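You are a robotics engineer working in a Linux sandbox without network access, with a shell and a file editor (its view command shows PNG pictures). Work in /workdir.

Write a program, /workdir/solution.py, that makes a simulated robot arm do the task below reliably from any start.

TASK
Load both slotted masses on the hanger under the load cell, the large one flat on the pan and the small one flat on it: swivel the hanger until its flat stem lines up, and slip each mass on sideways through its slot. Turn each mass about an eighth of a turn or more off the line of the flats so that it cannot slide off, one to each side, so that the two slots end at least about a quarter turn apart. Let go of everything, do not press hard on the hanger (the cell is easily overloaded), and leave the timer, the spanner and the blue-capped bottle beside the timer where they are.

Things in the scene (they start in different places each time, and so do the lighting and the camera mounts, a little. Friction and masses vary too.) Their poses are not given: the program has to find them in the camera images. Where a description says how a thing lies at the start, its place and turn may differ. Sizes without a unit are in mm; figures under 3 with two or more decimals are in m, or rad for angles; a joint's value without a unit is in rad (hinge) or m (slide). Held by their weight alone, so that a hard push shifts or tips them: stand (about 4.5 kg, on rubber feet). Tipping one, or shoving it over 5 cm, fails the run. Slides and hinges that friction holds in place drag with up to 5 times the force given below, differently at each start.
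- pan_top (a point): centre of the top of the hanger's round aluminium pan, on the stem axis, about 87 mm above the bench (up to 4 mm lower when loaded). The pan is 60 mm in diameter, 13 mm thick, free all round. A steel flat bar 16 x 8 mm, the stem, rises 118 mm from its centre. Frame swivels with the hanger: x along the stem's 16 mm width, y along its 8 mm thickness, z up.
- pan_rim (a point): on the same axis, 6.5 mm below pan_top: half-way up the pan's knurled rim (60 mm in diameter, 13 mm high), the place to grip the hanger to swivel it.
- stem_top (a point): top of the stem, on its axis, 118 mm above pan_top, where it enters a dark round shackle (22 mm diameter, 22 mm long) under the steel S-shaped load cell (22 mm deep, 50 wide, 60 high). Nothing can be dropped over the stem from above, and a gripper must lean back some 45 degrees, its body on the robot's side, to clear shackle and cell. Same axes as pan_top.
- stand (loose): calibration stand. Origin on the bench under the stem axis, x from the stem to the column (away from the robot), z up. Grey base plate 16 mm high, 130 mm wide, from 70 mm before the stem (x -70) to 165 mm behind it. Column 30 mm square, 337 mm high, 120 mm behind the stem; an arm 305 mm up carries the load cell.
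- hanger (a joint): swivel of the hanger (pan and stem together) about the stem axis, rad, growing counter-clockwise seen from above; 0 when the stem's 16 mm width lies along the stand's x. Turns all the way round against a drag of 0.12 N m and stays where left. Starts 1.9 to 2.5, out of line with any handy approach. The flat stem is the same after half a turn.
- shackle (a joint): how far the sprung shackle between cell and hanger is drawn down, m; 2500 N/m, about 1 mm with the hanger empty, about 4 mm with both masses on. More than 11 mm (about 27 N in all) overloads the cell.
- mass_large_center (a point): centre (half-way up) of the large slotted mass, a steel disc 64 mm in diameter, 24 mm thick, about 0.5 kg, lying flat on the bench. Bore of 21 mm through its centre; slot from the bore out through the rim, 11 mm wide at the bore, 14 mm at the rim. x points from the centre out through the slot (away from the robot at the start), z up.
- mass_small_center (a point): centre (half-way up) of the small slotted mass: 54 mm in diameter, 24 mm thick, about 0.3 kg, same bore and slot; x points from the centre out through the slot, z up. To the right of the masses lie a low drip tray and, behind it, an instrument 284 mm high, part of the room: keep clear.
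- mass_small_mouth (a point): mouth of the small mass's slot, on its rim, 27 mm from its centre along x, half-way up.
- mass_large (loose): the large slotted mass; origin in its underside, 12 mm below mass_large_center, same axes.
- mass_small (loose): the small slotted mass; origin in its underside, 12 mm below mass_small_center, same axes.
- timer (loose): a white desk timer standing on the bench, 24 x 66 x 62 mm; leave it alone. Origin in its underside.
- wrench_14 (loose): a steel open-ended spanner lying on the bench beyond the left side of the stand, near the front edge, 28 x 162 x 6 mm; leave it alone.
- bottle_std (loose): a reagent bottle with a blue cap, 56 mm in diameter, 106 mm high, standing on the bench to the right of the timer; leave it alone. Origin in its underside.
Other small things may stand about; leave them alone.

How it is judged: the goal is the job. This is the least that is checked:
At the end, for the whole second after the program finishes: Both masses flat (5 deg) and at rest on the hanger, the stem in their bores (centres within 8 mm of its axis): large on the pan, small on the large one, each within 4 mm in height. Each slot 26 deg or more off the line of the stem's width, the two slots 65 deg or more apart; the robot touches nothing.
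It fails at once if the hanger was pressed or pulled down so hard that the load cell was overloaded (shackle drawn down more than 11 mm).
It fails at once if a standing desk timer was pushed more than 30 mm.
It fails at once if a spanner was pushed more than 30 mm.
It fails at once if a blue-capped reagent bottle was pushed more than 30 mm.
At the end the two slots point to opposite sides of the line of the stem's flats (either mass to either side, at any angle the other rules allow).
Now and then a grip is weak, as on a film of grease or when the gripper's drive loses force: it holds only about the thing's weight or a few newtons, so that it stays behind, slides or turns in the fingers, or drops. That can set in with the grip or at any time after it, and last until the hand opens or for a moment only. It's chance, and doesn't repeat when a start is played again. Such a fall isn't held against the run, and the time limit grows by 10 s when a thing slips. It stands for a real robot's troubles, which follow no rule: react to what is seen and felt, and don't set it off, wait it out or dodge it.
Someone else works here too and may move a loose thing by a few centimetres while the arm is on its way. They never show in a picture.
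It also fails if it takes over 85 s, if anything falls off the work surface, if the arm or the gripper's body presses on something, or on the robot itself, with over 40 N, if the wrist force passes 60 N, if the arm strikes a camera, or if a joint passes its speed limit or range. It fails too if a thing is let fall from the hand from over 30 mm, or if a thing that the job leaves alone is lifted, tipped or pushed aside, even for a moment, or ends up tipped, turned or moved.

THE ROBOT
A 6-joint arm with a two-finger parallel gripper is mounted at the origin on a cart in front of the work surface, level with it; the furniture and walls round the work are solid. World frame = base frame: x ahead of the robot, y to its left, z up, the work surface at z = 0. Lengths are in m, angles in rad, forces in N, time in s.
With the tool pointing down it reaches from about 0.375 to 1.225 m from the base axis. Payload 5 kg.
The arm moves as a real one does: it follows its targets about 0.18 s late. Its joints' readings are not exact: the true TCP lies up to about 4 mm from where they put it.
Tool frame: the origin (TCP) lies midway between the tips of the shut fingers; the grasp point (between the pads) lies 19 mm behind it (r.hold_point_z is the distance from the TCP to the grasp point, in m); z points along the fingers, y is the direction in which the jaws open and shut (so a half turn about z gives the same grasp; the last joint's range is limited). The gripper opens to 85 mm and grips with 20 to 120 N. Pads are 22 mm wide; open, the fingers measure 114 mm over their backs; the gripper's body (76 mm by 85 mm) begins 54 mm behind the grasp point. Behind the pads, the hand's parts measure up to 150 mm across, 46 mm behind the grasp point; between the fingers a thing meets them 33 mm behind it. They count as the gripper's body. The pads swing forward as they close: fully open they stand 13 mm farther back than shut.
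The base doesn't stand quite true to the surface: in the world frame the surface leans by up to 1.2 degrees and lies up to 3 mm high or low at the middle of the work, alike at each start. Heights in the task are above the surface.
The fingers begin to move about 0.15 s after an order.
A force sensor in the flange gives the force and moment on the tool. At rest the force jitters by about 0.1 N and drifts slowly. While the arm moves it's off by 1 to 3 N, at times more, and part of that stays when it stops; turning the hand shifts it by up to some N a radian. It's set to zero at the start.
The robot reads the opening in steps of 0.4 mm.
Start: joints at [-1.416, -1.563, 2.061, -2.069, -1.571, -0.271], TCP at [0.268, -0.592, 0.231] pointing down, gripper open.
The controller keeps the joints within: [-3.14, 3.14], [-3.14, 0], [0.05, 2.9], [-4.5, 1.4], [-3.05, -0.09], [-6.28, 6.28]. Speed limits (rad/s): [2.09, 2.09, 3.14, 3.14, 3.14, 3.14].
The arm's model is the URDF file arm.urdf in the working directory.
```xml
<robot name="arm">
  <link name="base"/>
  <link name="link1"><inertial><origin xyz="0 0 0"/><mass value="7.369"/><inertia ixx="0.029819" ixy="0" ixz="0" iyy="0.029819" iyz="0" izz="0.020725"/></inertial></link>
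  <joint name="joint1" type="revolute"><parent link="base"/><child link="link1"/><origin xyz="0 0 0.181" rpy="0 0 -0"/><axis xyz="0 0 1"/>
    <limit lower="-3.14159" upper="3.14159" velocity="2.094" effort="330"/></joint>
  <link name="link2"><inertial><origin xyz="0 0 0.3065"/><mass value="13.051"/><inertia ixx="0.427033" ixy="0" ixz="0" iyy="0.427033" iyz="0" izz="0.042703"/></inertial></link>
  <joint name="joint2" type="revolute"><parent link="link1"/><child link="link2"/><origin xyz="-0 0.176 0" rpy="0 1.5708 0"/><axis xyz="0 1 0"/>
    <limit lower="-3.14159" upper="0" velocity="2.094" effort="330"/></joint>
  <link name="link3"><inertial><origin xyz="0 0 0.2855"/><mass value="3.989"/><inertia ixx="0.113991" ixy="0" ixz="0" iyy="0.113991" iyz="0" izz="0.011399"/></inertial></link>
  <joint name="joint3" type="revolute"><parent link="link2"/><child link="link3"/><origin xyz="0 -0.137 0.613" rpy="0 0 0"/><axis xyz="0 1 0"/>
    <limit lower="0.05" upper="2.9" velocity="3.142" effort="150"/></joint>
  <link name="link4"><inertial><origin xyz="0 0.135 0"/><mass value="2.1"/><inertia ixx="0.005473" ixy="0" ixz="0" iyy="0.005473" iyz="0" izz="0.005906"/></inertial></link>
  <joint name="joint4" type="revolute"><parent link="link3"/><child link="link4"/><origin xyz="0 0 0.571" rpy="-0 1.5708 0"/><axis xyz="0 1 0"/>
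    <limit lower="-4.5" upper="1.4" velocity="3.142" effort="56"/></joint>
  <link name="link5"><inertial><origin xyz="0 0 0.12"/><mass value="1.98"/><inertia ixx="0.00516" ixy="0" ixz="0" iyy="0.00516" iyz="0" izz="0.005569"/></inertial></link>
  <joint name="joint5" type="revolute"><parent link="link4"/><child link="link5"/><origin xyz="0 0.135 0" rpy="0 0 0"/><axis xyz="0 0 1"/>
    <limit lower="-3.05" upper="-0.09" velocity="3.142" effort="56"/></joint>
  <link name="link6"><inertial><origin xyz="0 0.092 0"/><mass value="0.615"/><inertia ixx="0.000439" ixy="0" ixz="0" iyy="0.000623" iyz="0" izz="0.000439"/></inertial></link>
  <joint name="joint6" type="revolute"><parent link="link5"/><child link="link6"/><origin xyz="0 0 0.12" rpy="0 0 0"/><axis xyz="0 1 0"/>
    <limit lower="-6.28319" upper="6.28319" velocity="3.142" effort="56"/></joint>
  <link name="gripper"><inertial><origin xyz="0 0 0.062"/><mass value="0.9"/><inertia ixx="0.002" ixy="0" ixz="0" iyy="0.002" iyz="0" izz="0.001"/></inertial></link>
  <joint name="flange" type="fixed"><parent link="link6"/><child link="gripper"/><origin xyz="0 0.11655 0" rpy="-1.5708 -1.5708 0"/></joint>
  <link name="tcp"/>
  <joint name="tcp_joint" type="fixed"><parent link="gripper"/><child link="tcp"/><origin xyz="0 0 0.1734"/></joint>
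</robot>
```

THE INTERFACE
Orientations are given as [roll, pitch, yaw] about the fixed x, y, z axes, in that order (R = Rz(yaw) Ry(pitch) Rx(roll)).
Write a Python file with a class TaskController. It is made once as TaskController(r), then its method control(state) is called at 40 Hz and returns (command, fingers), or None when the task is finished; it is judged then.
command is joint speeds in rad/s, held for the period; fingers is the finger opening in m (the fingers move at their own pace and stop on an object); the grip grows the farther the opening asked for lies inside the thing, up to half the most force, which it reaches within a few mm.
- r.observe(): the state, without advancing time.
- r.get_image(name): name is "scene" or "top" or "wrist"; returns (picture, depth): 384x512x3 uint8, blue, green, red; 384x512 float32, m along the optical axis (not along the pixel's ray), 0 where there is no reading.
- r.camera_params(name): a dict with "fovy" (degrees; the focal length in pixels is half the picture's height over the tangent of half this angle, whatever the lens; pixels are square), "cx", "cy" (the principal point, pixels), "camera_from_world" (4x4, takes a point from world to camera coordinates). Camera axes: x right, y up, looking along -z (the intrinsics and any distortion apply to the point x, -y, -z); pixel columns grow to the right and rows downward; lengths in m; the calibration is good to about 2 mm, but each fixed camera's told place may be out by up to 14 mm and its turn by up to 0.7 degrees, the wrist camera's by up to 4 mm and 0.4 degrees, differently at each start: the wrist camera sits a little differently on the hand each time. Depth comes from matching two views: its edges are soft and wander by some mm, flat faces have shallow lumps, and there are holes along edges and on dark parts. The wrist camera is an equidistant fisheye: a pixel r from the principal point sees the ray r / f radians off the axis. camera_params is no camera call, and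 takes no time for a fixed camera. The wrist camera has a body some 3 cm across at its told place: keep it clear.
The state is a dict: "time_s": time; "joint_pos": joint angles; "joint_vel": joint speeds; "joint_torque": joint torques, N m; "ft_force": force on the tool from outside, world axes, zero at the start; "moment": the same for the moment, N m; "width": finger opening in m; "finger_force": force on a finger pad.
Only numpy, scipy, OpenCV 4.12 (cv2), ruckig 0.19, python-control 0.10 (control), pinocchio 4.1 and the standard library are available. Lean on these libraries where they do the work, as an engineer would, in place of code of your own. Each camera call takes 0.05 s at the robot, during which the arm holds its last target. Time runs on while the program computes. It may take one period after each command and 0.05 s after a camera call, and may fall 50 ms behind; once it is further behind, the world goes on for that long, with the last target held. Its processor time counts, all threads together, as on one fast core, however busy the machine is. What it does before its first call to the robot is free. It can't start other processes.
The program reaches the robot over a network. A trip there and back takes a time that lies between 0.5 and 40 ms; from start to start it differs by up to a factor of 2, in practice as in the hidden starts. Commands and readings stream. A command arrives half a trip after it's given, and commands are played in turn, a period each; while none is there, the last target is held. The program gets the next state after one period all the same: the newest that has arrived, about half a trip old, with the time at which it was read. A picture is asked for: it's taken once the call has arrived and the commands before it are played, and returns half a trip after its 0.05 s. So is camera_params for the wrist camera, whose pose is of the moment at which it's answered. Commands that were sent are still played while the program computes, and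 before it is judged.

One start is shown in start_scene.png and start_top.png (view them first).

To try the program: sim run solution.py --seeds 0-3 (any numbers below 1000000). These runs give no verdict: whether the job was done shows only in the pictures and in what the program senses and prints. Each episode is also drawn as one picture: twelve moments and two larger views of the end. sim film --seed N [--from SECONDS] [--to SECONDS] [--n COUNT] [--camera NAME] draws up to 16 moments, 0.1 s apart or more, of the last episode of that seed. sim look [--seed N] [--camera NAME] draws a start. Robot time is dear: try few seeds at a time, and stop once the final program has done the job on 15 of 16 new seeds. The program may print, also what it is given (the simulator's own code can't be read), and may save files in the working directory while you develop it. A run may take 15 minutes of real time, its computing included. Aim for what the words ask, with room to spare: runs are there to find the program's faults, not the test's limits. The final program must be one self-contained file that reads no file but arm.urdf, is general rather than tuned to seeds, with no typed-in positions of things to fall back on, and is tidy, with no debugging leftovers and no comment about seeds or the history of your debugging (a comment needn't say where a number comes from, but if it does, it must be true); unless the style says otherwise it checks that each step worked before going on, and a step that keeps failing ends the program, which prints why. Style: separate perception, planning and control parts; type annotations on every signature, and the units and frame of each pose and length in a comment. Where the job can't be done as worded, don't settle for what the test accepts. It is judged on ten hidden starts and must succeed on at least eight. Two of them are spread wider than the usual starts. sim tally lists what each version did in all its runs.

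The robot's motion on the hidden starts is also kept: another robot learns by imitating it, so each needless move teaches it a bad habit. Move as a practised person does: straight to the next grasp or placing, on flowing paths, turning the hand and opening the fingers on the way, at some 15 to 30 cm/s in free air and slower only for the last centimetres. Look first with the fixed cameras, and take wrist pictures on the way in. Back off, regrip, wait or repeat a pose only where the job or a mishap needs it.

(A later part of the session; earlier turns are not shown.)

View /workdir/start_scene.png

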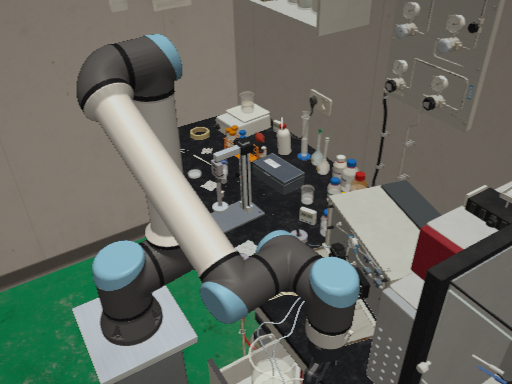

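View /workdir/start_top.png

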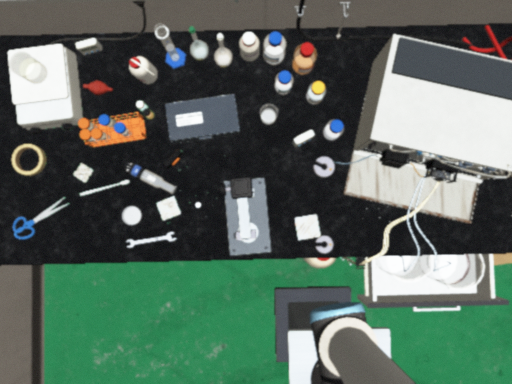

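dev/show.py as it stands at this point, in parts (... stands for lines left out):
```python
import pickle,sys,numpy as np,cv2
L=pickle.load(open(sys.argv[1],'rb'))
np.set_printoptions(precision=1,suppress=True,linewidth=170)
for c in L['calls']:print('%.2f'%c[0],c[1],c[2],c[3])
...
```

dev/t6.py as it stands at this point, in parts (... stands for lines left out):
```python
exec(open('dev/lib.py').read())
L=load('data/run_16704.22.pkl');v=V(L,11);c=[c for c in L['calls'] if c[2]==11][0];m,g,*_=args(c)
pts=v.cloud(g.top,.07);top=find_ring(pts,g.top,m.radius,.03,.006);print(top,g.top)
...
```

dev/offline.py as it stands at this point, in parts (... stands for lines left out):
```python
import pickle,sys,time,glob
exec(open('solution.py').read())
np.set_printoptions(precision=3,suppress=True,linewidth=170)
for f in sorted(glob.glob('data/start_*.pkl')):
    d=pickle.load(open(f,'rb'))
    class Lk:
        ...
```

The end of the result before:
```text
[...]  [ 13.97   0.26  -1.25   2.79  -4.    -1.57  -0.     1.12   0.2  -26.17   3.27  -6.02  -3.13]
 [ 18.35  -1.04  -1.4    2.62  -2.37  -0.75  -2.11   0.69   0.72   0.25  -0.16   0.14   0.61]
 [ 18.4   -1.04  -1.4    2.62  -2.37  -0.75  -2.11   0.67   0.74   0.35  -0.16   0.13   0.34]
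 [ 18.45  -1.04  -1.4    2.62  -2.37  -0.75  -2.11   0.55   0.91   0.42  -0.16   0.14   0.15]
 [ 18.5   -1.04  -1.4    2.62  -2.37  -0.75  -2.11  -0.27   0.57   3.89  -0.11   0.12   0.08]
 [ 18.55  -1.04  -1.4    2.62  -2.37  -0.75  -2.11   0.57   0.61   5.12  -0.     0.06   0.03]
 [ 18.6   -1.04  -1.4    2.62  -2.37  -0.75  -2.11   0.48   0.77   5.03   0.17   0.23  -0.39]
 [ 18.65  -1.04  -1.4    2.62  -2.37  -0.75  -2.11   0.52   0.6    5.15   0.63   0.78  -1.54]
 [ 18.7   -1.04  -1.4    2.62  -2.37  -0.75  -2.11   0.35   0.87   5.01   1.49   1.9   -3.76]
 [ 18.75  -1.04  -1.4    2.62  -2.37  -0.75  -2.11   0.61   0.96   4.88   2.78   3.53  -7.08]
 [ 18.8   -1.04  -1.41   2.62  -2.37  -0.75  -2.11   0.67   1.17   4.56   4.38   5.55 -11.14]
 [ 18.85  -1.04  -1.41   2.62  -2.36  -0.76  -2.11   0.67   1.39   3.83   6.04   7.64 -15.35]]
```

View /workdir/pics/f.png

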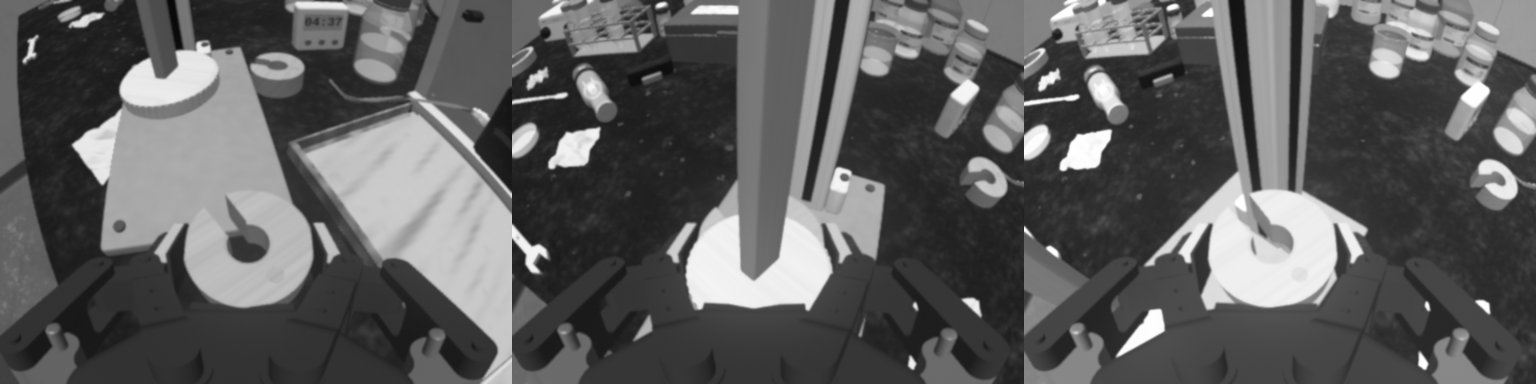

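```bash
cd /workdir; python - <<'E'
s=open('src/b_perc.py').read()
old=s[s.index("    angles = np.radians(np.arange(-180, 180, 3.0))"):s.index("def has_radius")]
s=s.replace(old,'''    step = np.radians(3.0)
    angles, radii = np.arange(-60, 60) * step, np.linspace(BORE_RADIUS + 0.005, radius - 0.004, 8)
    gap = view.gap(transform(disc.pose, radii[:, None, None] * along(angles)))
    open_there = (gap > 0.003).astype(float) - (np.abs(gap) < 0.002)
    evidence = np.mean([ndimage.uniform_filter1d(ring, 2 * int(SLOT_HALF_WIDTHS[0] / distance / step) + 1, mode="wrap")
                        for ring, distance in zip(open_there, radii)], axis=0)
    return disc.heading + float(angles[np.argmax(evidence)]) if evidence.max() > 0.1 else None


''')
s=s.replace('''    start = starts[np.argmin(np.minimum(np.abs(misfit(starts)), 2.0).sum(axis=1))]
''','''    oblique = starts[:, 2] - bearing(sight)
    breadths = 2000 * np.abs([np.sin(oblique), np.cos(oblique)]).T @ STEM_HALF_SIZE  # mm, as the camera would see them
    breadth = np.ptp(np.percentile(points @ [-sight[1], sight[0]], [1, 99])) + 0.5
    start = starts[np.argmin(np.minimum(np.abs(misfit(starts)), 2.0).mean(axis=1) + 0.12 * np.abs(breadths - breadth))]
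''')
s=s.replace('''        points = self.points[self.valid]
        index = ((points[:, :2]''','''        points = np.dstack([self.points[..., :2], cv2.medianBlur(np.where(self.valid, self.points[..., 2], 0), 3)])[self.valid]
        index = ((points[:, :2]''')
open('src/b_perc.py','w').write(s)

s=open('src/c_plan.py').read()
head=s[:s.index('def moved(')]
head=head.replace("np.radians(52)  # of each slot","np.radians(51)  # of each slot")
head=head.replace('''WRIST_LENGTH = 0.290  # m from the TCP back to the centre of the wrist
''','')
head=head.replace("STANDOFF = 0.040  # m between the stem's axis and the rim of a mass that is lined up with it","STANDOFF = 0.040  # m between the stem's axis and the rim of a mass as it comes onto the line\nSKEWS = np.radians([-42, -36, -30, -25, 25, 30, 36, 42.0])  # slot off the hand's heading: clear of the pads, yet in sight")
s=head+'''def moved(poses: Array, shift: Array) -> Array:
    """The hand pose(s) shifted by a vector (m)."""
    poses = poses.copy()
    poses[..., PLACE] += shift
    return poses


def backed_off(poses: Array, back: float, up: float) -> Array:
    """The hand pose(s) drawn back against the heading and raised (m)."""
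    return moved(poses, up * UP - back * along(poses[..., HEADING]))


Approach = tuple[Array, Array, Array]  # hand poses: where it begins, where the hand can still stop and shift, the goal


def from_above(goal: Array) -> Approach:
    """The way down to a mass on the bench."""
    return backed_off(goal, 0.045, 0.062), backed_off(goal, 0.028, 0.04), goal


def from_behind(goal: Array) -> Approach:
    """The way in to the pan, or to a mass on the hanger."""
    return backed_off(goal, 0.08, 0.02), backed_off(goal, 0.055, 0.012), goal


def along_line(goal: Array, line: Any, radius: float) -> Approach:
    """The way over the stem, along this heading (rad), for a held mass of this radius (m)."""
    return moved(goal, 0.006 * UP - (radius + STANDOFF) * along(line)), moved(goal, -(radius + 0.024) * along(line)), goal


@dataclass(frozen=True)
class Grip:
    """How a level disc sits in the hand."""
    point: Array  # m, tool frame: centre of the top face
    lean: float  # rad, of the hand
    skew: Any  # rad, the disc's heading less the hand's; an array stands for so many grips

    @staticmethod
    def planned(radius: float, skew: Any = 0.0, lean: float = WORK_LEAN) -> Grip:
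        """The rim just inside the pads' tips, whose lower corners stay 5 mm above a mass's underside."""
        back, rise = 0.008, MASS_THICKNESS - 0.005 - PAD_HALF_WIDTH * np.sin(lean)  # from the middle of a tip
        setback = PAD_SETBACK * (2 * radius / FULL_OPENING) ** 2.7  # the pads swing on an arc
        point = [rise * np.sin(lean) - back * np.cos(lean), 0.0, -setback - back * np.sin(lean) - rise * np.cos(lean)]
        return Grip(np.array(point), lean, skew)

    @staticmethod
    def measured(in_tool: Array) -> Grip:
        """From the 4x4 pose of the disc's top face in the tool frame."""
        slot, _, normal, point = in_tool[:3].T
        lean = float(np.arctan2(normal[0], -normal[2]))
        return Grip(point, lean, float(np.arctan2(-slot[1], slot[0] * np.cos(lean) + slot[2] * np.sin(lean))))

    def in_tool(self) -> Array:
        """4x4 pose of the disc's top face in the tool frame."""
        pose = np.eye(4)
        pose[:3, :3] = hand_axes(self.pose(np.zeros(3), 0.0)).T
        pose[:3, 3] = self.point
        return pose

    def pose(self, top: Array, heading: Any) -> Array:
        """The hand pose(s) that put the disc's top at this place (m) with the heading(s) (rad)."""
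        hand_heading = wrap(heading - self.skew)  # so the hand never swings through pointing at the robot
        poses = np.empty((*np.shape(hand_heading), 8))
        poses[..., PLACE], poses[..., HEADING], poses[..., LEAN], poses[..., POINT] = top, hand_heading, self.lean, self.point
        return poses


def opening_for(radius: float) -> float:
    """Finger opening (m) with room on both sides of a disc."""
    return min(FULL_OPENING, 2 * radius + 0.022)


def hand_spheres(opening: float) -> Array:
    """Spheres (x, y, z, radius; m, tool frame) that fill the fingers at this opening (m), gripper, wrist and camera."""
    half = opening / 2
    finger = [(-0.004, half + 0.007, -0.013, 0.008), (0.004, half + 0.007, -0.013, 0.008), (0.0, half + 0.009, -0.033, 0.012),
              (0.0, half + 0.013, -0.06, 0.02), (0.0, 0.02, -0.07, 0.02), (0.0, half + 0.01, -0.085, 0.023),
              (-0.02, 0.018, -0.09, 0.022), (0.02, 0.018, -0.09, 0.022)]
    body = [(0.0, 0.0, -0.115, 0.045)] + [(0.0, 0.0, z, 0.055) for z in (-0.17, -0.22, -0.27, -0.32)]
    return np.vstack([finger, np.multiply(finger, [1, -1, 1, 1]), body, [(0.067, 0.006, -0.143, 0.024)]])


def laden_spheres(mass: Mass, grip: Grip) -> Array:
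    """The same for the hand with a mass in it."""
    half = MASS_THICKNESS / 2
    ring = transform(grip.in_tool(), (mass.radius - half + 0.002) * along(np.arange(8) * np.pi / 4) - half * UP)
    return np.vstack([hand_spheres(2 * mass.radius), np.column_stack([ring, np.full(8, half)])])


def arm_angles(poses: Array) -> tuple[Array, Array]:
    """Joints 1 to 4 (rad) for hand pose(s), in closed form with the URDF's lengths, and the wrist's radius (m)."""
    shoulder, offset, upper_arm, forearm, wrist_link, to_wrist = 0.181, 0.174, 0.613, 0.571, 0.12, 0.29  # m
    wrist = hand_points(poses, np.array([[0.0, 0.0, -to_wrist]]))[..., 0, :]
    radius = np.hypot(wrist[..., 0], wrist[..., 1])
    outward = np.sqrt(np.maximum(radius ** 2 - offset ** 2, 1e-6))
    base = np.arctan2(wrist[..., 1], wrist[..., 0]) - np.arctan2(offset, outward)
    pitch = np.arctan2(np.sin(poses[..., LEAN]) * np.cos(poses[..., HEADING] - base), np.cos(poses[..., LEAN]))
    x, z = outward - wrist_link * np.cos(pitch), wrist[..., 2] - wrist_link * np.sin(pitch) - shoulder
    elbow = np.arccos(np.clip((x ** 2 + z ** 2 - upper_arm ** 2 - forearm ** 2) / (2 * upper_arm * forearm), -1, 1))
    lift = -np.arctan2(z, x) - np.arctan2(forearm * np.sin(elbow), upper_arm + forearm * np.cos(elbow))
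    return np.stack([base, lift, elbow, -np.pi / 2 - pitch - lift - elbow], axis=-1), radius


def reach_cost(poses: Array) -> Array:
    """Cost of hand pose(s) for nearing the limits of joints 3 and 4, or folding the wrist against the upper arm."""
    angles, radius = arm_angles(poses)
    room = np.minimum.reduce([(2.9 - angles[..., 2]) / 0.15, (angles[..., 3] + 4.5) / 0.35, (radius - 0.30) / 0.07])
    return 2.5 * np.maximum(1 - room, 0) + 10 * BLOCKED * np.maximum(0.2 - room, 0)


def gap_cost(gap: Array) -> Array:
    """Cost of passing things at this distance (m)."""
    return 120 * np.maximum(0.02 - gap, 0) + BLOCKED * np.maximum(0.005 - gap, 0) / 0.003


class World:
    """What is known of the bench: a map of its clutter, the hanger and the masses still to be loaded."""

    TIERS = (0.012, 0.018, 0.03, 0.065, 0.115, 0.18, 0.45)  # m: heights of clutter, each rounded up to the next

    def __init__(self, survey: Survey) -> None:
        foot, self.stand_heading = survey.find_stand()  # m, rad
        self.hanger = Disc(foot + PAN_HEIGHT * UP, 0.0, UP)  # its top is that of the pan or of the load on it
        self.masses = survey.find_masses((LARGE, SMALL))
        for mass in (LARGE, SMALL):
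            if mass not in self.masses:
                raise JobFailed(f"the top camera shows no {mass.name}")
        self.level = survey.level  # m, z of the bench's surface
        self.bias = np.zeros(3)  # m, to be added to places from the top camera

        # The masses and the tall parts of the stand leave the map; `gap` puts them where they were last seen.
        heights = survey.height_map()
        cells = survey.cell_places()
        ahead, aside = cv2.split((cells - foot[:2]) @ plane_pose(foot, UP, self.stand_heading)[:2, :2])
        heights[(np.abs(ahead - 0.05) < 0.14) & (np.abs(aside) < 0.11) & (heights > 0.012)] = 0.0
        heights[(np.abs(ahead - 0.0475) < 0.1175) & (np.abs(aside) < 0.065)] = 0.016  # the base plate
        for mass, disc in self.masses.items():
            heights[np.hypot(*cv2.split(cells - disc.top[:2])) < mass.radius + 0.008] = 0.0
        heights = np.nan_to_num(heights)
        self.bare = ndimage.minimum_filter(np.abs(heights) < self.TIERS[0], 37)  # cells with room for a mass
        self.distances = [Survey.CELL * cv2.distanceTransform((heights <= tier).astype(np.uint8), cv2.DIST_L2, 5)
                          for tier in self.TIERS[:-1]]  # m, from each cell to clutter higher than each tier

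    def correct(self, hanger: Disc) -> None:
        """Take the wrist camera's first sight of the empty hanger as the measure of the top camera's error."""
        self.bias = hanger.top - self.hanger.top
        self.hanger = hanger
        self.level += self.bias[2]
        for disc in self.masses.values():
            disc.top += self.bias

    def cells(self, points: Array) -> tuple[Array, Array]:
        """Indices into the maps of the points (m)."""
        index = ((points[..., :2] - self.bias[:2] - Survey.CORNER) / Survey.CELL).astype(int)
        return np.clip(index[..., 0], 0, Survey.SHAPE[0] - 1), np.clip(index[..., 1], 0, Survey.SHAPE[1] - 1)

    def gap(self, poses: Array, spheres: Array, without: Mass | None) -> Array:
        """Least distance (m), at each hand pose, from the tool-frame spheres to anything but this mass."""
        centres = hand_points(poses, spheres[:, :3]) - self.level * UP
        cells = self.cells(centres)
        x, y, z = np.moveaxis(centres, -1, 0).astype(np.float32)
        stem, column = self.hanger.top, self.hanger.top + COLUMN_OFFSET * along(self.stand_heading)
        posts = [(stem, 0.032, 0.07, stem[2] - self.level), (stem, 0.011, 0.07, 0.23), (stem, 0.028, 0.225, 0.32),
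                 ((stem + column) / 2, 0.035, 0.28, 0.32), (column, 0.022, 0.0, 0.3), (column, 0.05, 0.27, 0.36)]
        posts += [(disc.top, mass.radius, 0.0, disc.top[2] - self.level) for mass, disc in self.masses.items() if mass != without]
        squared = np.full(x.shape, np.inf, np.float32)
        for distances, top in zip(self.distances, self.TIERS[1:]):
            squared = np.minimum(squared, distances[cells] ** 2 + np.maximum(z - top, 0) ** 2)
        for axis, radius, bottom, top in posts:
            sideways = np.maximum(np.sqrt((x - float(axis[0])) ** 2 + (y - float(axis[1])) ** 2) - radius, 0)
            squared = np.minimum(squared, sideways ** 2 + (z - np.clip(z, bottom, float(top))) ** 2)
        return (np.sqrt(squared) - spheres[:, 3]).min(axis=-1)


def grasp_costs(world: World, mass: Mass, poses: Array) -> Array:
    """Cost of coming down on a mass on the bench to grip it at each of the hand poses."""
    descent = np.linspace(from_above(poses)[0], poses, 5)
    return (gap_cost(world.gap(descent, hand_spheres(opening_for(mass.radius)), mass)) + reach_cost(descent)).max(axis=0)


def stand_costs(world: World, first: Array, last: Array) -> Array:
    """Cost of turning the leaning hand about the stem from one heading (rad) to another, and backing off."""
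    headings = np.radians(np.arange(-178, 179, 2.0))
    poses = Grip.planned(PAN_RADIUS).pose(world.hanger.top, headings)
    round_the_side = np.abs(headings - world.stand_heading)  # far round, the knuckles near the column
    costs = reach_cost(poses) + 3 * np.maximum(round_the_side - 1.4, 0) + 20 * BLOCKED * np.maximum(round_the_side - 1.82, 0)
    leaving = np.interp(last, headings, reach_cost(from_behind(poses)[1]))
    return np.maximum(np.interp(np.linspace(first, last, 12), headings, costs).max(axis=0), leaving)


def loading_costs(world: World, mass: Mass, disc: Disc, lines: Array, side: int) -> Array:
    """Cost (lines, SKEWS) of picking the mass up, sliding it on along each line (rad) and turning it to this side."""
    grips = Grip.planned(mass.radius, SKEWS)
    picks = grips.pose(disc.top, disc.heading)
    loaded = grips.pose(world.hanger.top + MASS_THICKNESS * UP, lines[:, None])
    lined_up = along_line(loaded, lines[:, None], mass.radius)[0]
    straight_carry = reach_cost(np.linspace(np.broadcast_to(picks, loaded.shape), lined_up, 6)).max(axis=0)
    return (grasp_costs(world, mass, picks) + reach_cost(lined_up) + np.minimum(straight_carry, 4.0)
            + stand_costs(world, loaded[..., HEADING], loaded[..., HEADING] + side * LOCK_TURN)
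            + 1.5 * np.abs(np.abs(SKEWS) - 0.58))


@dataclass(frozen=True)
class Plan:
    line: float  # rad, heading along which the masses slide on
    swivel: float  # rad, turn of the hanger that brings its stem onto that line
    pan_heading: float  # rad, of the hand as it grips the pan
    sides: dict[Mass, int]  # +1: the slot turns counter-clockwise off the line


def plan_job(world: World, hand_heading: float | None) -> Plan:
    """The line, the swivel and the sides that keep the hand clear of things with the least turning.

    `hand_heading` (rad) is the heading that the hand is already taking up for the pan, if any.
    """
    lines = world.stand_heading + np.radians(np.arange(-40, 81, 5.0))
    swivels = wrap(lines - world.hanger.heading, np.pi)
    starts, ends = np.broadcast_arrays(np.radians(np.arange(-90, 111, 5.0)), swivels[:, None])
    ends = starts + ends
    entries = from_behind(Grip.planned(PAN_RADIUS).pose(world.hanger.top, starts))[0]
    swivel_costs = (stand_costs(world, starts, ends) + reach_cost(entries) + 0.8 * np.abs(ends - starts)
                    + 1.2 * np.abs(ends - np.clip(world.masses[LARGE].heading - 0.58, 0.6, 1.4)))
    if hand_heading is not None:
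        swivel_costs += 2 * np.abs(starts - hand_heading)
    costs = np.tile(swivel_costs.min(axis=1), (2, 1))
    for row, side in enumerate((1, -1)):
        costs[row] -= 0.5 * side  # turning the first mass counter-clockwise brings the hand round towards the second
        for mass, turn in ((LARGE, side), (SMALL, -side)):
            disc = world.masses[mass]
            relaid = BLOCKED / 2 + stand_costs(world, lines - 0.58, lines - 0.58 + turn * LOCK_TURN)
            costs[row] += np.minimum(loading_costs(world, mass, disc, lines, turn).min(axis=1), relaid)
            costs[row] += 0.6 * np.abs(wrap(disc.heading - lines))
    row, best = np.unravel_index(np.argmin(costs), costs.shape)
    side = (1, -1)[row]
    return Plan(lines[best], swivels[best], starts[best, np.argmin(swivel_costs[best])], {LARGE: side, SMALL: -side})


def plan_pick(world: World, mass: Mass, line: float, side: int) -> Grip | None:
    """The best grip with which the mass can be both picked up and loaded; None if there is none."""
    disc = world.masses[mass]
    costs = loading_costs(world, mass, disc, np.array([line]), side)[0]
    return Grip.planned(mass.radius, SKEWS[np.argmin(costs)]) if costs.min() < BLOCKED and disc.tilt < 0.08 else None


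def plan_regrip(world: World, mass: Mass, final_heading: float) -> Grip:
    """The best grip with which to turn a mass that lies on the hanger until its slot has this heading (rad)."""
    heading = final_heading + wrap(world.masses[mass].heading - final_heading)
    costs = stand_costs(world, heading - SKEWS, final_heading - SKEWS) + np.abs(SKEWS - 0.58)
    if costs.min() > BLOCKED:
        raise JobFailed(f"the {mass.name} lies on the hanger with its slot out of the hand's reach")
    return Grip.planned(mass.radius, SKEWS[np.argmin(costs)])


def plan_relay(world: World, mass: Mass, line: float, side: int, home: Array) -> tuple[Grip, Disc]:
    """A grip on an awkwardly lying mass, and a handy way to lay it down near `home` (m, centre of its top)."""
    disc = world.masses[mass]
    spots = [home + 0.05 * np.array([i, j, 0]) for i in range(-2, 3) for j in range(-2, 3)]
    spots = [spot for spot in spots if world.bare[world.cells(spot)]] or [home]
    options = [Disc(spot, heading, UP) for spot in spots for heading in line + np.radians([0, 30])]
    place = min(options, key=lambda option: loading_costs(world, mass, option, np.array([line]), side).min()
                + 10 * np.linalg.norm(option.top - disc.top) + 0.5 * abs(wrap(option.heading - disc.heading)))
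    skews = np.radians([*range(-45, 46, 15), *range(135, 226, 15)])  # the pads stay off the slot
    choices = []
    for lean in (STEEP_LEAN, WORK_LEAN):
        picks, places = (Grip.planned(mass.radius, skews, lean).pose(end.top, end.heading) for end in (disc, place))
        costs = np.abs(picks - places)[:, HEADING] + sum(
            grasp_costs(world, mass, poses) + 3 * np.maximum(np.abs(poses[:, HEADING]) - 1.5, 0) for poses in (picks, places))
        choices.append((costs.min(), skews[np.argmin(costs)], lean))
    cost, skew, lean = min(choices)
    if cost > 2 * BLOCKED:
        raise JobFailed(f"the {mass.name} lies where the hand cannot get at it")
    return Grip.planned(mass.radius, skew, lean), place


def plan_route(world: World, start: Array, goal: Array, spheres: Array, without: Mass | None) -> list[Array]:
    """Hand poses that lead clear of things to the goal: straight if possible, else by the cheapest detour."""
    span = goal - start
    aside = along(bearing(span) + np.pi / 2)

    def vias(share: Array, side: Array, rise: Array, turned: Array) -> Array:
        """Poses at a share of the way, set aside and raised (m), with a share of the turn done."""
        poses = moved(start + share[:, None] * span, side[:, None] * aside + rise[:, None] * UP)
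        poses[:, HEADING] = start[HEADING] + turned * span[HEADING]
        return poses

    def hazards(routes: Array) -> Array:
        """Cost of routes (n, corners, 8) for what they pass. Away from the ends the hand needs room to round corners."""
        steps = np.diff(routes, axis=1)
        sweep = np.linalg.norm(steps[..., PLACE], axis=-1) + 0.1 * np.abs(steps[..., HEADING])
        share = np.linspace(0, 1, int(sweep.max() / 0.02) + 2)[:, None, None, None]
        poses = routes[:, :-1] + share * steps
        from_ends = np.minimum(*(np.linalg.norm((poses - end)[..., PLACE], axis=-1) for end in (start, goal)))
        costs = gap_cost(world.gap(poses, spheres, without) - np.minimum(0.25 * from_ends, 0.015)) + reach_cost(poses)
        return costs.max(axis=(0, 2))

    def families() -> Iterator[Array]:
        yield np.empty((1, 0, 8))
        grid = itertools.product((0.3, 0.5, 0.7), (0, -0.04, 0.04, -0.08, 0.08, -0.13, 0.13), (0, 0.04, 0.09), (0.0, 0.5, 1.0))
        yield vias(*np.array(list(grid)).T)[:, None]
        draws = np.random.default_rng(0).uniform([-0.1, -0.2, 0.0, -0.3], [0.5, 0.2, 0.15, 1.3], (2, 400, 4))
        draws[1, :, 0] += 0.6
        yield np.stack([vias(*draws[0].T), vias(*draws[1].T)], axis=1)

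    unavoidable = (gap_cost(world.gap(np.array([start, goal]), spheres, without)) + reach_cost(np.array([start, goal]))).max()
    best_cost, best = np.inf, None
    for count, middles in enumerate(families()):
        if count == 2 and best is not None:
            break
        routes = np.concatenate([np.tile(start, (len(middles), 1, 1)), middles, np.tile(goal, (len(middles), 1, 1))], axis=1)
        steps = np.diff(routes, axis=1)
        lengths, turns = np.linalg.norm(steps[..., PLACE], axis=-1), np.abs(steps[..., HEADING])
        efforts = (15 * lengths + 15 * np.maximum(lengths, 0.23 * turns)).sum(axis=1) + 1.5 * count
        for batch in np.array_split(np.argsort(efforts), len(routes) // 16 + 1):
            if efforts[batch[0]] + unavoidable >= best_cost:
                break
            risks = hazards(routes[batch])
            costs = np.where(risks < unavoidable + BLOCKED / 2, efforts[batch] + risks, np.inf)
            if costs.min() < best_cost:
                best_cost, best = costs.min(), routes[batch[np.argmin(costs)]]
    if best is None:
        raise JobFailed("the hand has no clear way to where it has to go")
    return list(best[1:])
'''
open('src/c_plan.py','w').write(s)

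s=open('src/b_perc.py').read()
s=s.replace('''    def height_map(self)''','''    def cell_places(self) -> Array:
        """x and y (m) of each cell of the map."""
        return np.dstack(list(np.indices(self.SHAPE) * self.CELL)) + self.CORNER

    def height_map(self)''')
s=s.replace('''        grid = np.dstack([*(np.indices(self.SHAPE) * self.CELL + self.CORNER[:, None, None]),
                          np.full(self.SHAPE, self.level + MASS_THICKNESS)])''','''        grid = np.dstack([self.cell_places(), np.full(self.SHAPE, self.level + MASS_THICKNESS)])''')
open('src/b_perc.py','w').write(s)

s=open('src/d_ctrl.py').read()
old=s[s.index('        """Append a leg; the hand'):s.index("    def retarget")]
s=s.replace(old,'''        self.legs.append(Leg(goal, pace))

''')
s=s.replace("        change[HEADING] = wrap(change[HEADING])\n","")
old=s[s.index("            duration = max("):s.index("            if duration > time_left")]
s=s.replace(old,'''            joint_changes = 100 * np.diff(arm_angles(np.array([self.lead, self.lead + change / 100]))[0], axis=0)
            duration = max(np.linalg.norm(change[PLACE]) / leg.pace.speed,
                           np.abs(change[[HEADING, LEAN]]).max() / leg.pace.turn_rate,
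                           np.abs(joint_changes / (0.55 * JOINT_SPEED[:4])).max())
''')
s=s.replace("JOINT_SPEED = 0.8 * np","JOINT_SPEED = np").replace("np.abs(speeds / JOINT_SPEED)","np.abs(speeds / (0.8 * JOINT_SPEED))")
old=s[s.index("        commanded = self.path.pose"):s.index("    def top_view")]
s=s.replace(old,'''        return self.arm.hand_pose(self.state["joint_pos"], self.path.pose[POINT])

''')
open('src/d_ctrl.py','w').write(s)
E
cat > src/e_job.py <<'E'


# ======================================================================================================
# The job
# ======================================================================================================

ANY_WAY, LEVEL, RIGID = np.eye(3), np.diag([1.0, 1.0, 0.0]), np.zeros((3, 3))  # projections for `Robot.give_way`


class Mishap(Exception):
    """A step went wrong in a way that may be put right."""


class Job:
    def __init__(self, robot: Robot) -> None:
        self.robot, self.path = robot, robot.path
        self.world = World(Survey(robot.first_top_view))
        self.world.hanger.heading = self.world.stand_heading + 2.2  # the middle of its starting range, until seen
        self.plan = plan_job(self.world, None)
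        self.line = self.plan.line  # rad, heading along which the masses slide on
        self.grip: Grip | None = None  # of the mass in the hand, as last seen

    def run(self) -> Steps[None]:
        yield from self.find_hanger()
        yield from self.swivel_hanger()
        for mass in (LARGE, SMALL):
            yield from self.load(mass)
        yield from self.robot.finish_path()

    def note(self, message: object) -> None:
        print(f"{self.robot.state['time_s']:5.1f} s: {message}")

    # ---- Getting there ----------------------------------------------------------------------------

    def travel(self, goal: Array, held: Mass | None = None) -> None:
        """Add the legs that lead through free air to the hand pose."""
        spheres = hand_spheres(self.robot.opening) if held is None else laden_spheres(held, self.grip)
        for pose in plan_route(self.world, self.path.end, goal, spheres, held):
            self.path.add(pose, FAST)

    def set_off(self, approach: Approach, held: Mass | None = None) -> None:
        """Add the legs up to the last pose of the approach at which the hand can still stop and shift."""
        self.travel(approach[0], held)
        self.path.add(approach[1], NEAR)

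    def close_in(self, name: str, aim: Callable[[], Approach], look: Callable[[], bool], sight: Array, pace: Pace,
                 held: Mass | None = None) -> Steps[None]:
        """Having set off, steer by the wrist camera until the hand is well on the last leg of the approach.

        `look` takes a picture and updates what `aim` goes by; it is first tried when `sight` (m) comes into view.
        """
        robot, path = self.robot, self.path

        def near_enough(pose: Array) -> bool:
            return np.linalg.norm((pose - path.end)[PLACE]) < 0.007 and abs(pose[HEADING] - path.end[HEADING]) < 0.12

        for distance in (0.16, 0.1, 0.0):
            yield from robot.until_in_sight(sight, distance)
            if look():
                break
            yield from robot.wait(0.1)
        else:
            raise Mishap(f"the {name} is not where it was")
        for _ in range(3):
            entry, gate, goal = aim()
            if near_enough(gate):
                path.retarget(gate, 2)
            elif len(path.legs) > 1 or abs(gate[HEADING] - path.end[HEADING]) > 0.3:
                path.legs.clear()
                self.set_off((entry, gate, goal), held)
            else:
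                path.legs.clear()
                path.add(gate, NEAR)
            path.add(goal, pace)
            yield from robot.until_within(np.linalg.norm((goal - gate)[PLACE]) + 0.003)
            if look() and near_enough(aim()[2]):
                path.retarget(aim()[2], 3)
                return
            path.stop_at(robot.hand_pose())
            self.note(f"the {name} has moved")
        raise Mishap(f"the {name} will not keep still")

    # ---- The hanger -------------------------------------------------------------------------------

    def to_pan(self) -> Approach:
        return from_behind(Grip.planned(PAN_RADIUS).pose(self.world.hanger.top, self.plan.pan_heading))

    def look_at_empty_hanger(self) -> bool:
        hanger = see_hanger(self.robot.wrist_view(), self.world.hanger, 0.055, 0.02, 0.03)
        self.world.hanger = hanger or self.world.hanger
        return hanger is not None

    def find_hanger(self) -> Steps[None]:
        """Set off for the pan, place things with the wrist camera on the way, and settle the plan."""
        robot, world = self.robot, self.world
        self.set_off(self.to_pan())
        for distance in (0.28, 0.2, 0.12, 0.0):
            yield from robot.until_in_sight(world.hanger.top + 0.06 * UP, distance)
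            view = robot.wrist_view()
            hanger = see_hanger(view, world.hanger, 0.07, 0.025, 0.04)
            if hanger is not None:
                break
            yield from robot.wait(0.1)
        else:
            raise JobFailed("the wrist camera shows no hanger where the top camera shows the stand")
        world.correct(hanger)
        for mass in (LARGE, SMALL):
            yield
            world.masses[mass] = see_mass(view, mass, world.masses[mass], 0.055, 0.01) or world.masses[mass]
        yield
        self.plan = plan_job(world, self.plan.pan_heading)
        yield
        self.path.legs.clear()
        self.set_off(self.to_pan())

    def swivel_hanger(self) -> Steps[None]:
        """Turn the stem onto the planned line by the pan's rim."""
        robot, world = self.robot, self.world
        yield from self.close_in("hanger", self.to_pan, self.look_at_empty_hanger, world.hanger.top + 0.05 * UP, NEAR)
        for _ in range(4):
            yield from robot.finish_path()
            robot.sense.tare()
            if (yield from robot.close_on(PAN_RADIUS, ANY_WAY)):
                turned = self.path.end.copy()
                turned[HEADING] += self.plan.swivel + wrap(self.plan.line - world.hanger.heading - self.plan.swivel, np.pi)
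                self.path.add(turned, ENGAGED)
                yield from robot.finish_gently(ANY_WAY, 16.0)
            yield from robot.let_go(PAN_RADIUS)
            if not self.look_at_empty_hanger():
                raise JobFailed("the wrist camera has lost sight of the hanger")
            error = wrap(world.hanger.heading - self.plan.line, np.pi)
            if abs(error) < 0.12:
                self.line = world.hanger.heading = self.plan.line + error
                self.path.add(from_behind(self.path.end)[1], LEAVING)
                return
            self.note(f"the stem is still {np.degrees(error):.0f} degrees off the line")
            self.plan = plan_job(world, self.path.end[HEADING])
            self.path.add(self.to_pan()[2], NEAR)
        raise JobFailed("the hanger will not swivel")

    # ---- Loading a mass ---------------------------------------------------------------------------

    def load(self, mass: Mass) -> Steps[None]:
        """Put the mass on the hanger and turn it off the line, going on from wherever a mishap leaves it."""
        home = self.world.masses[mass].top.copy()
        for _ in range(6):
            try:
                yield from self.watched(self.attempt(mass, home), mass)
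                return
            except Mishap as mishap:
                self.note(mishap)
                yield from self.recover(mass)
        raise JobFailed(f"loading the {mass.name} keeps going wrong")

    def watched(self, steps: Steps[None], mass: Mass) -> Steps[None]:
        """The steps, broken off if the mass leaves the fingers or the hand bumps into something."""
        for _ in steps:
            yield
            if self.grip is not None and self.robot.empty:
                raise Mishap(f"the {mass.name} has left the fingers")
            if np.linalg.norm(self.robot.sense.force[:2]) > 18.0:
                self.path.stop_at(self.robot.hand_pose())
                raise Mishap("the hand has bumped into something")

    def attempt(self, mass: Mass, home: Array) -> Steps[None]:
        """One go at loading the mass; `home` (m) is a place on the bench with room for it."""
        world, side = self.world, self.plan.sides[mass]
        if world.masses[mass].top[2] < world.hanger.top[2]:
            grip = plan_pick(world, mass, self.line, side)
            if grip is None:
                yield from self.relay(mass, home)
                grip = plan_pick(world, mass, self.line, side)
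            if grip is None:
                raise JobFailed(f"there is no room to pick up the {mass.name}")
            yield from self.pick(mass, grip, lambda: plan_pick(world, mass, self.line, side))
            yield from self.carry_and_slide_on(mass)
            yield from self.turn_and_release(mass)
        elif self.fault_in_lie(mass):
            yield from self.grip_on_hanger(mass)
            yield from self.turn_and_release(mass)
        disc = world.masses.pop(mass)
        self.note(f"the {mass.name} is on, its slot {np.degrees(wrap(disc.heading - world.hanger.heading)):+.0f} degrees off the line")
        world.hanger.top[2], self.line = disc.top[2], world.hanger.heading

    def pick(self, mass: Mass, grip: Grip, replan: Callable[[], Grip | None]) -> Steps[None]:
        """Grip the mass on the bench and start to lift it; `replan` gives another grip if it has been moved."""
        robot, world = self.robot, self.world

        def aim() -> Approach:
            return from_above(grip.pose(world.masses[mass].top, world.masses[mass].heading))

        def look() -> bool:
            nonlocal grip
            known = world.masses[mass]
            disc = see_mass(robot.wrist_view(), mass, known, 0.055, 0.01)
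            if disc is None:
                return False
            world.masses[mass] = disc
            if np.linalg.norm(disc.top - known.top) > 0.007 or abs(wrap(disc.heading - known.heading)) > 0.12:
                if grasp_costs(world, mass, aim()[2]) > BLOCKED / 3:
                    grip = replan()
                if grip is None:
                    raise Mishap(f"the {mass.name} now lies where the hand has no room")
            return True

        robot.opening = opening_for(mass.radius)
        self.set_off(aim())
        yield from robot.wait(0.35)
        yield from self.close_in(mass.name, aim, look, world.masses[mass].top, NEAR)
        robot.sense.tare()
        if not (yield from robot.finish_gently(RIGID, 10.0)):
            raise Mishap(f"the hand met something on its way down to the {mass.name}")
        if not (yield from robot.close_on(mass.radius, ANY_WAY)):
            raise Mishap(f"the fingers missed the {mass.name}")
        self.grip = grip
        self.path.add(moved(self.path.end, 0.035 * UP), LEAVING)

    def at_stem(self, heading: float, height: float = HOVER) -> Array:
        """Hand pose with the held mass about the stem at this heading (rad), `height` (m) over its seat."""
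        return self.grip.pose(self.world.hanger.top + (MASS_THICKNESS + height) * UP, heading)

    def off_stem(self) -> float:
        """Level distance (m) from the stem's axis to where the hand holds a mass."""
        return float(np.linalg.norm((self.path.pose[PLACE] - self.world.hanger.top)[:2]))

    def back_out(self, mass: Mass) -> None:
        """Add the leg that draws the held mass off the stem along the line."""
        self.path.add(moved(self.path.end, (self.off_stem() - mass.radius - STANDOFF) * along(self.line)), NEAR)

    def look_at_held(self, view: View, mass: Mass) -> Disc:
        """Update how the mass sits in the hand and return its pose, unless it is gone or too far out of true."""
        disc = see_held_mass(view, mass, Disc.at(view.hand @ self.grip.in_tool()))
        if disc is None:
            raise Mishap(f"the {mass.name} has slipped from its place in the fingers")
        grip = Grip.measured(np.linalg.inv(view.hand) @ disc.pose)
        shift = np.linalg.norm(grip.point - Grip.planned(mass.radius).point)
        if not -0.06 < grip.lean - WORK_LEAN < 0.1 or shift > 0.006 or abs(grip.skew) > 0.85:
            raise Mishap(f"the {mass.name} has shifted in the fingers")
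        self.grip = grip
        return disc

    def look_at_both(self, mass: Mass) -> tuple[Disc, bool]:
        """Update the held mass and the hanger from one picture, in which the arm's own errors cancel.

        Returns the mass's pose and whether the hanger was seen.
        """
        view, world = self.robot.wrist_view(), self.world
        disc = self.look_at_held(view, mass)
        hanger = see_hanger(view, world.hanger, 0.055, 0.0035, MASS_THICKNESS + HOVER + 0.012)
        world.hanger = hanger or world.hanger
        return disc, hanger is not None

    def carry_and_slide_on(self, mass: Mass) -> Steps[None]:
        """Bring the held mass before the stem and slide it on, giving way sideways, until the stem is in the bore."""
        robot, world = self.robot, self.world

        def aim() -> Approach:
            if abs(world.hanger.heading - self.line) > 0.08:
                self.line = world.hanger.heading
            return along_line(self.at_stem(self.line), self.line, mass.radius)

        self.set_off(aim(), mass)
        yield from robot.wait(0.55)
        self.look_at_held(robot.wrist_view(), mass)
        yield from robot.wait(0.2)
        for _ in range(3):
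            yield from self.close_in("stem", aim, lambda: self.look_at_both(mass)[1], world.hanger.top + 0.06 * UP, ENGAGED, mass)
            robot.sense.tare()
            across = along(self.line + np.pi / 2)
            if (yield from robot.finish_gently(np.outer(across, across), 10.0)):
                return
            self.note(f"the {mass.name} caught on the hanger")
            self.back_out(mass)
            yield from robot.finish_path()
        raise Mishap(f"the {mass.name} will not go over the stem")

    def turn_and_release(self, mass: Mass) -> Steps[None]:
        """Turn the held mass about the stem, set it down, let go and check how it lies."""
        robot, world = self.robot, self.world
        disc, _ = self.look_at_both(mass)
        if np.linalg.norm((disc.top - world.hanger.top)[:2]) > 0.007:
            raise Mishap(f"the stem is not in the {mass.name}'s bore")
        locked = world.hanger.heading + self.plan.sides[mass] * LOCK_TURN
        self.path.add(self.at_stem(self.path.end[HEADING] + self.grip.skew), ENGAGED)
        self.path.add(self.at_stem(locked, HOVER / 2), ENGAGED)
        self.path.add(self.at_stem(locked, -mass.weight / SHACKLE_STIFFNESS), TOUCH)
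        if not (yield from robot.finish_gently(LEVEL, 14.0)):
            raise Mishap(f"the {mass.name} jammed on the stem")
        self.grip = None
        yield from robot.let_go(mass.radius)
        self.path.add(from_behind(self.path.end)[1], LEAVING)
        yield from robot.wait(0.25)
        fault = self.fault_in_lie(mass) if self.look_on_hanger(robot.wrist_view(), mass) else "does not show on the hanger"
        if fault:
            raise Mishap(f"the {mass.name} {fault}")

    def look_on_hanger(self, view: View, mass: Mass) -> bool:
        """Update the stem and a mass that lies on its seat on the hanger; whether the mass is seen there."""
        world = self.world
        world.hanger = see_stem(view, world.hanger, 0.04, MASS_THICKNESS + 0.008) or world.hanger
        disc = see_mass(view, mass, Disc(world.hanger.top + MASS_THICKNESS * UP, 0.0, UP), 0.03, 0.006)
        if disc is not None:
            world.masses[mass] = disc
        return disc is not None

    def fault_in_lie(self, mass: Mass) -> str:
        """What is wrong with the way the mass lies on the hanger; empty if nothing is."""
        disc, hanger = self.world.masses[mass], self.world.hanger
        turn = self.plan.sides[mass] * wrap(disc.heading - hanger.heading)
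        if disc.tilt > 0.06 or np.linalg.norm((disc.top - hanger.top)[:2]) > 0.005:
            return "does not lie flat about the stem"
        return f"is turned only {np.degrees(turn):.0f} degrees off the line" if turn < np.radians(43) else ""

    # ---- Putting things right ---------------------------------------------------------------------

    def recover(self, mass: Mass) -> Steps[None]:
        """Set down whatever is still in the hand, let go, and find where the mass now lies."""
        robot, world = self.robot, self.world
        last_seen = robot.hand_pose()[PLACE] if self.grip is not None else world.masses[mass].top
        self.path.legs.clear()
        yield from robot.finish_path()
        if self.grip is not None and not robot.empty:
            if self.off_stem() < 0.015:
                robot.sense.tare()
                self.path.add(moved(self.path.end, -HOVER * UP), TOUCH)
                yield from robot.finish_gently(LEVEL, 4.0)
            else:
                if self.off_stem() < mass.radius + STANDOFF:
                    self.back_out(mass)
                yield from self.lower_onto_bench(mass, world.masses[mass])
            last_seen = robot.hand_pose()[PLACE]
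        self.grip = None
        yield from robot.let_go(mass.radius)
        yield from self.search(mass, last_seen)

    def lower_onto_bench(self, mass: Mass, place: Disc) -> Steps[None]:
        """Bring the held mass to the place and lower it until it touches, however it hangs in the fingers."""
        pose = self.grip.pose(place.top + 0.001 * UP, place.heading)
        self.travel(moved(pose, 0.022 * UP), mass)
        yield from self.robot.finish_path()
        yield from self.robot.wait(0.2)
        self.robot.sense.tare()
        self.path.add(pose, TOUCH)
        yield from self.robot.finish_gently(RIGID, mass.weight)

    def search(self, mass: Mass, near: Array) -> Steps[None]:
        """Find the mass on the hanger, below the given point (m) or anywhere on the bench, from ever wider views."""
        robot, world = self.robot, self.world
        below = np.append(near[:2], world.level + 0.035)
        heading, sights = self.path.end[HEADING], Grip.planned(PAN_RADIUS)
        at_hanger = self.off_stem() < mass.radius + STANDOFF + 0.02
        if self.off_stem() < 0.05:
            self.path.add(from_behind(self.path.end)[1], LEAVING)
        elif self.path.end[2] < world.level + 0.06:
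            self.path.add(from_above(self.path.end)[1], LEAVING)
        vantages = [None, backed_off(sights.pose(below, 1.4 if heading < 1.1 else 0.9), 0.09, 0.13),
                    backed_off(sights.pose(world.hanger.top, world.stand_heading - 0.6), 0.12, 0.1)]
        for vantage in vantages:
            if vantage is not None:
                self.travel(vantage)
            yield from robot.finish_path()
            view = robot.wrist_view()
            if at_hanger and self.look_on_hanger(view, mass):
                return
            disc = see_fallen_mass(view, mass, below, 0.09)
            if disc is None:
                disc = Survey(robot.top_view()).find_masses((mass,)).get(mass)
                disc = disc and replace(disc, top=disc.top + world.bias)
            if disc is not None:
                world.masses[mass] = disc
                return
        raise JobFailed(f"the {mass.name} is nowhere to be seen lying flat")

    def relay(self, mass: Mass, home: Array) -> Steps[None]:
        """Lay an awkwardly placed mass down again near `home` (m), so that it can be picked up for loading."""
        self.note(f"the {mass.name} has to be laid handier first")
        grip, place = plan_relay(self.world, mass, self.line, self.plan.sides[mass], home)
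        yield from self.pick(mass, grip, lambda: None)
        self.world.masses[mass] = place
        yield from self.lower_onto_bench(mass, place)
        self.grip = None
        yield from self.robot.let_go(mass.radius)
        self.path.add(from_above(self.path.end)[1], LEAVING)

    def grip_on_hanger(self, mass: Mass) -> Steps[None]:
        """Take hold of a mass that lies on the hanger, lift it just clear and centre it on the stem."""
        robot, world = self.robot, self.world
        grip = plan_regrip(world, mass, world.hanger.heading + self.plan.sides[mass] * LOCK_TURN)

        def aim() -> Approach:
            return from_behind(grip.pose(world.masses[mass].top, world.masses[mass].heading))

        self.travel(aim()[1])
        yield from robot.until_within(0.01)
        yield from self.close_in(mass.name, aim, lambda: self.look_on_hanger(robot.wrist_view(), mass), world.hanger.top, NEAR)
        yield from robot.finish_path()
        robot.sense.tare()
        if not (yield from robot.close_on(mass.radius, ANY_WAY)):
            raise Mishap(f"the fingers missed the {mass.name}")
        self.grip = grip
        self.path.add(moved(self.path.end, (HOVER + mass.weight / SHACKLE_STIFFNESS) * UP), ENGAGED)
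        yield from robot.finish_path()
        disc, _ = self.look_at_both(mass)
        robot.sense.tare()
        self.path.add(self.at_stem(disc.heading), ENGAGED)
        if not (yield from robot.finish_gently(LEVEL, 10.0)):
            raise Mishap(f"the {mass.name} caught on the stem")


class TaskController:
    def __init__(self, r: Any) -> None:
        self.robot = Robot(r)
        self.steps = self.work()

    def work(self) -> Steps[None]:
        try:
            yield from Job(self.robot).run()
        except (JobFailed, Mishap) as failure:
            print(f"Giving up: {failure}.")
            self.robot.path.legs.clear()
            yield from self.robot.finish_path()

    def control(self, state: State) -> tuple[Array, float] | None:
        """Joint speeds (rad/s) and finger opening (m) for one period, or None when the job is over."""
        self.robot.read(state)
        try:
            next(self.steps)
        except StopIteration:
            return None
        return self.robot.command()
E
python - <<'E'
s=open('/workdir/dev/tail.py').read()
s=s.replace("_LOG=dict(ticks=[],views=[],calls=[])","""_FN=f'/workdir/data/run_{_time.time()%1e5:.2f}.pkl';_FH=open(_FN,'wb');print('LOG',_FN)
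class _L(list):
    def __init__(s,k):s.k=k
    def append(s,x):
        if s.k=='calls':x=x[:4]+([(a.top,a.heading,a.normal) if isinstance(a,Disc) else (a.name if isinstance(a,Mass) else a) for a in x[4]],)
        pickle.dump((s.k,x),_FH);_FH.flush();list.append(s,x if s.k=='ticks' else None)
_LOG={k:_L(k) for k in('ticks','views','calls','top')}""")
s=s[:s.index("    if o is None:\n        _LOG['top']")]+"""    if not _LOG['top']:_LOG['top'].append((r.first_top_view.depth,r.first_top_view.pose))
    return o
TaskController.control=_ctl2
"""
s=s.replace("'see_hanger',","'see_hanger','see_stem',").replace("        _LOG['calls'].append((","        if name!='see_stem' or a[2]==.04:_LOG['calls'].append((")
s=s.replace("float))]));return o","float))]))\n        return o")
open('/workdir/dev/tail.py','w').write(s)
s=open('/workdir/dev/show.py').read()
s=s.replace("L=pickle.load(open(sys.argv[1],'rb'))","exec(open('/workdir/dev/lib.py').read());L=load(sys.argv[1])")
open('/workdir/dev/show.py','w').write(s)
E
cat > dev/offline.py <<'E'
exec(open('dev/lib.py').read())
sys.path.insert(0,'dev');import reach
def dry(r,j,verbose=True):
    """whole nominal route, kinematics only"""
    w=j.world;p=j.plan;path=r.path;out=[]
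    def go(name,ap,held=None):
        t=time.process_time();n=len(path.legs);j.set_off(ap,held);out.append(f"{name}:{len(path.legs)-n-2}v/{(time.process_time()-t)*1e3:.0f}ms");path.add(ap[2],NEAR)
    go('pan',j.to_pan());e=path.end.copy();e[3]+=p.swivel;path.add(e,ENGAGED);path.add(from_behind(e)[1],LEAVING);w.hanger.heading=p.line
    for m in(LARGE,SMALL):
        g=plan_pick(w,m,p.line,p.sides[m])
        if g is None:out.append('RELAY');g0,pl=plan_relay(w,m,p.line,p.sides[m],w.masses[m].top);w.masses[m]=pl;g=plan_pick(w,m,p.line,p.sides[m])
        r.opening=opening_for(m.radius);go('pick%d'%np.degrees(g.skew).round(),from_above(g.pose(w.masses[m].top,w.masses[m].heading)));j.grip=g;path.add(moved(path.end,.035*UP),LEAVING)
        go('carry',along_line(j.at_stem(p.line),p.line,m.radius),m);path.add(j.at_stem(p.line+p.sides[m]*LOCK_TURN),ENGAGED);path.add(from_behind(path.end)[1],LEAVING)
        del w.masses[m];w.hanger.top[2]+=.022
    n=0;vm=np.zeros(6);err=0;cl=1
    while path.moving:
        v,_=r.command();n+=1;vm=np.maximum(vm,abs(v)/JOINT_SPEED);pp=path.pose
        err=max(err,np.linalg.norm(r.arm.hand_pose(r.arm.target,pp[POINT])[:3]-pp[:3]))
        if n%8==0:cl=min(cl,reach.clear(r.arm.target)[0][0])
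    return ' '.join(out)+f" T {n*.025:.1f} v {vm.max():.2f}(j{vm.argmax()+1}) err {err*1e3:.1f} self {cl*1e3:.0f}"
def mk(d):
    class Lk:
        def observe(s):return d['state']
        def get_image(s,n):return d[n][0]
        def camera_params(s,n):return d[n][1]
    r=Robot(Lk());return r,Job(r)
if __name__=='__main__':
  for f in sorted(glob.glob('data/start_*.pkl')):
    d=pickle.load(open(f,'rb'))
    for st in(1.9,2.5):
        r,j=mk(d);w=j.world;w.hanger.heading=w.stand_heading+st;p0=j.plan;j.plan=p=plan_job(w,j.plan.pan_heading)
        print(w.hanger.top[:2],round(np.degrees(w.stand_heading)),np.degrees([p.line,p.swivel,p.pan_heading,p0.pan_heading]).round(),p.sides[LARGE],end=' ')
        try:print(dry(r,j))
        except JobFailed as e:print('FAIL',e)
E
sh dev/build.sh; OMP_NUM_THREADS=1 python dev/offline.py
```

```text
[0.552 0.255] -12 [ 68. -29.  85.  85.] -1 pan:0v/4ms pick25:0v/4ms carry:0v/4ms pick30:1v/17ms carry:0v/3ms T 14.4 v 0.67(j6) err 0.0 self 79
[0.552 0.255] -12 [ 68. -63.  65.  85.] -1 pan:1v/19ms pick25:1v/29ms carry:0v/5ms pick30:1v/22ms carry:0v/5ms T 15.9 v 0.67(j6) err 0.0 self 30
[0.528 0.352] 3 [ 83. -29.  85.  85.] 1 pan:1v/16ms pick30:0v/3ms carry:0v/5ms pick36:0v/4ms carry:0v/5ms T 15.5 v 0.56(j4) err 0.0 self 84
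[0.528 0.352] 3 [ 83. -63.  85.  85.] 1 pan:1v/17ms pick30:1v/30ms carry:0v/4ms pick36:0v/4ms carry:0v/4ms T 16.6 v 0.57(j6) err 0.0 self 64
[0.537 0.378] -10 [ 70. -29.  70.  70.] 1 pan:1v/23ms pick42:0v/6ms carry:0v/3ms pick25:0v/3ms carry:0v/4ms T 15.8 v 0.55(j4) err 0.0 self 71
[0.537 0.378] -10 [ 70. -63.  70.  70.] 1 pan:1v/23ms pick42:1v/21ms carry:0v/4ms pick25:0v/3ms carry:0v/3ms T 16.7 v 0.55(j4) err 0.0 self 68
[0.488 0.387] 9 [ 79. -39. -20. -20.] 1 pan:1v/105ms pick25:1v/71ms carry:0v/3ms pick-25:0v/3ms carry:0v/3ms T 18.2 v 0.56(j6) err 0.0 self 62
[0.488 0.387] 9 [ 34.  62.  -5. -20.] 1 pan:1v/112ms pick-25:0v/3ms carry:0v/3ms pick-36:0v/3ms carry:0v/3ms T 17.5 v 0.59(j6) err 0.0 self 68
[0.47  0.366] -10 [-15.  66.   5.   5.] 1 pan:1v/119ms pick36:0v/3ms carry:2v/258ms pick25:1v/70ms carry:1v/81ms T 20.6 v 0.67(j6) err 0.0 self 54
[0.47  0.366] -10 [15. 62.  5.  5.] 1 pan:1v/131ms pick42:0v/4ms carry:1v/84ms pick36:1v/32ms carry:1v/31ms T 18.8 v 0.60(j6) err 0.0 self 32
[0.496 0.407] -4 [ 11.  86. -55. -55.] -1 pan:2v/339ms pick-42:1v/44ms carry:0v/5ms pick36:1v/41ms carry:1v/19ms T 20.4 v 0.58(j6) err 0.0 self 39
[0.496 0.407] -4 [ 46.  87. -55. -55.] -1 pan:2v/278ms pick-30:1v/46ms carry:0v/4ms pick36:1v/22ms carry:0v/3ms T 19.6 v 0.57(j4) err 0.0 self 57
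[0.557 0.382] -6 [ 74. -29.  75.  75.] 1 pan:1v/14ms pick36:0v/3ms carry:0v/4ms pick25:0v/4ms carry:0v/5ms T 16.7 v 0.64(j6) err 0.0 self 63
[0.557 0.382] -6 [ 74. -63.  75.  75.] 1 pan:1v/12ms pick36:0v/3ms carry:0v/3ms pick25:0v/3ms carry:0v/3ms T 17.9 v 0.64(j6) err 0.0 self 34
[0.546 0.269] -4 [ 71. -34.  80.  60.] 1 pan:0v/3ms pick25:0v/3ms carry:0v/3ms pick-25:0v/3ms carry:0v/3ms T 14.2 v 0.57(j6) err 0.0 self 78
[0.546 0.269] -4 [-34.   7.  60.  60.] 1 pan:1v/11ms pick36:0v/3ms carry:1v/74ms pick-36:1v/28ms carry:1v/73ms T 18.2 v 0.60(j6) err 0.0 self 45
```

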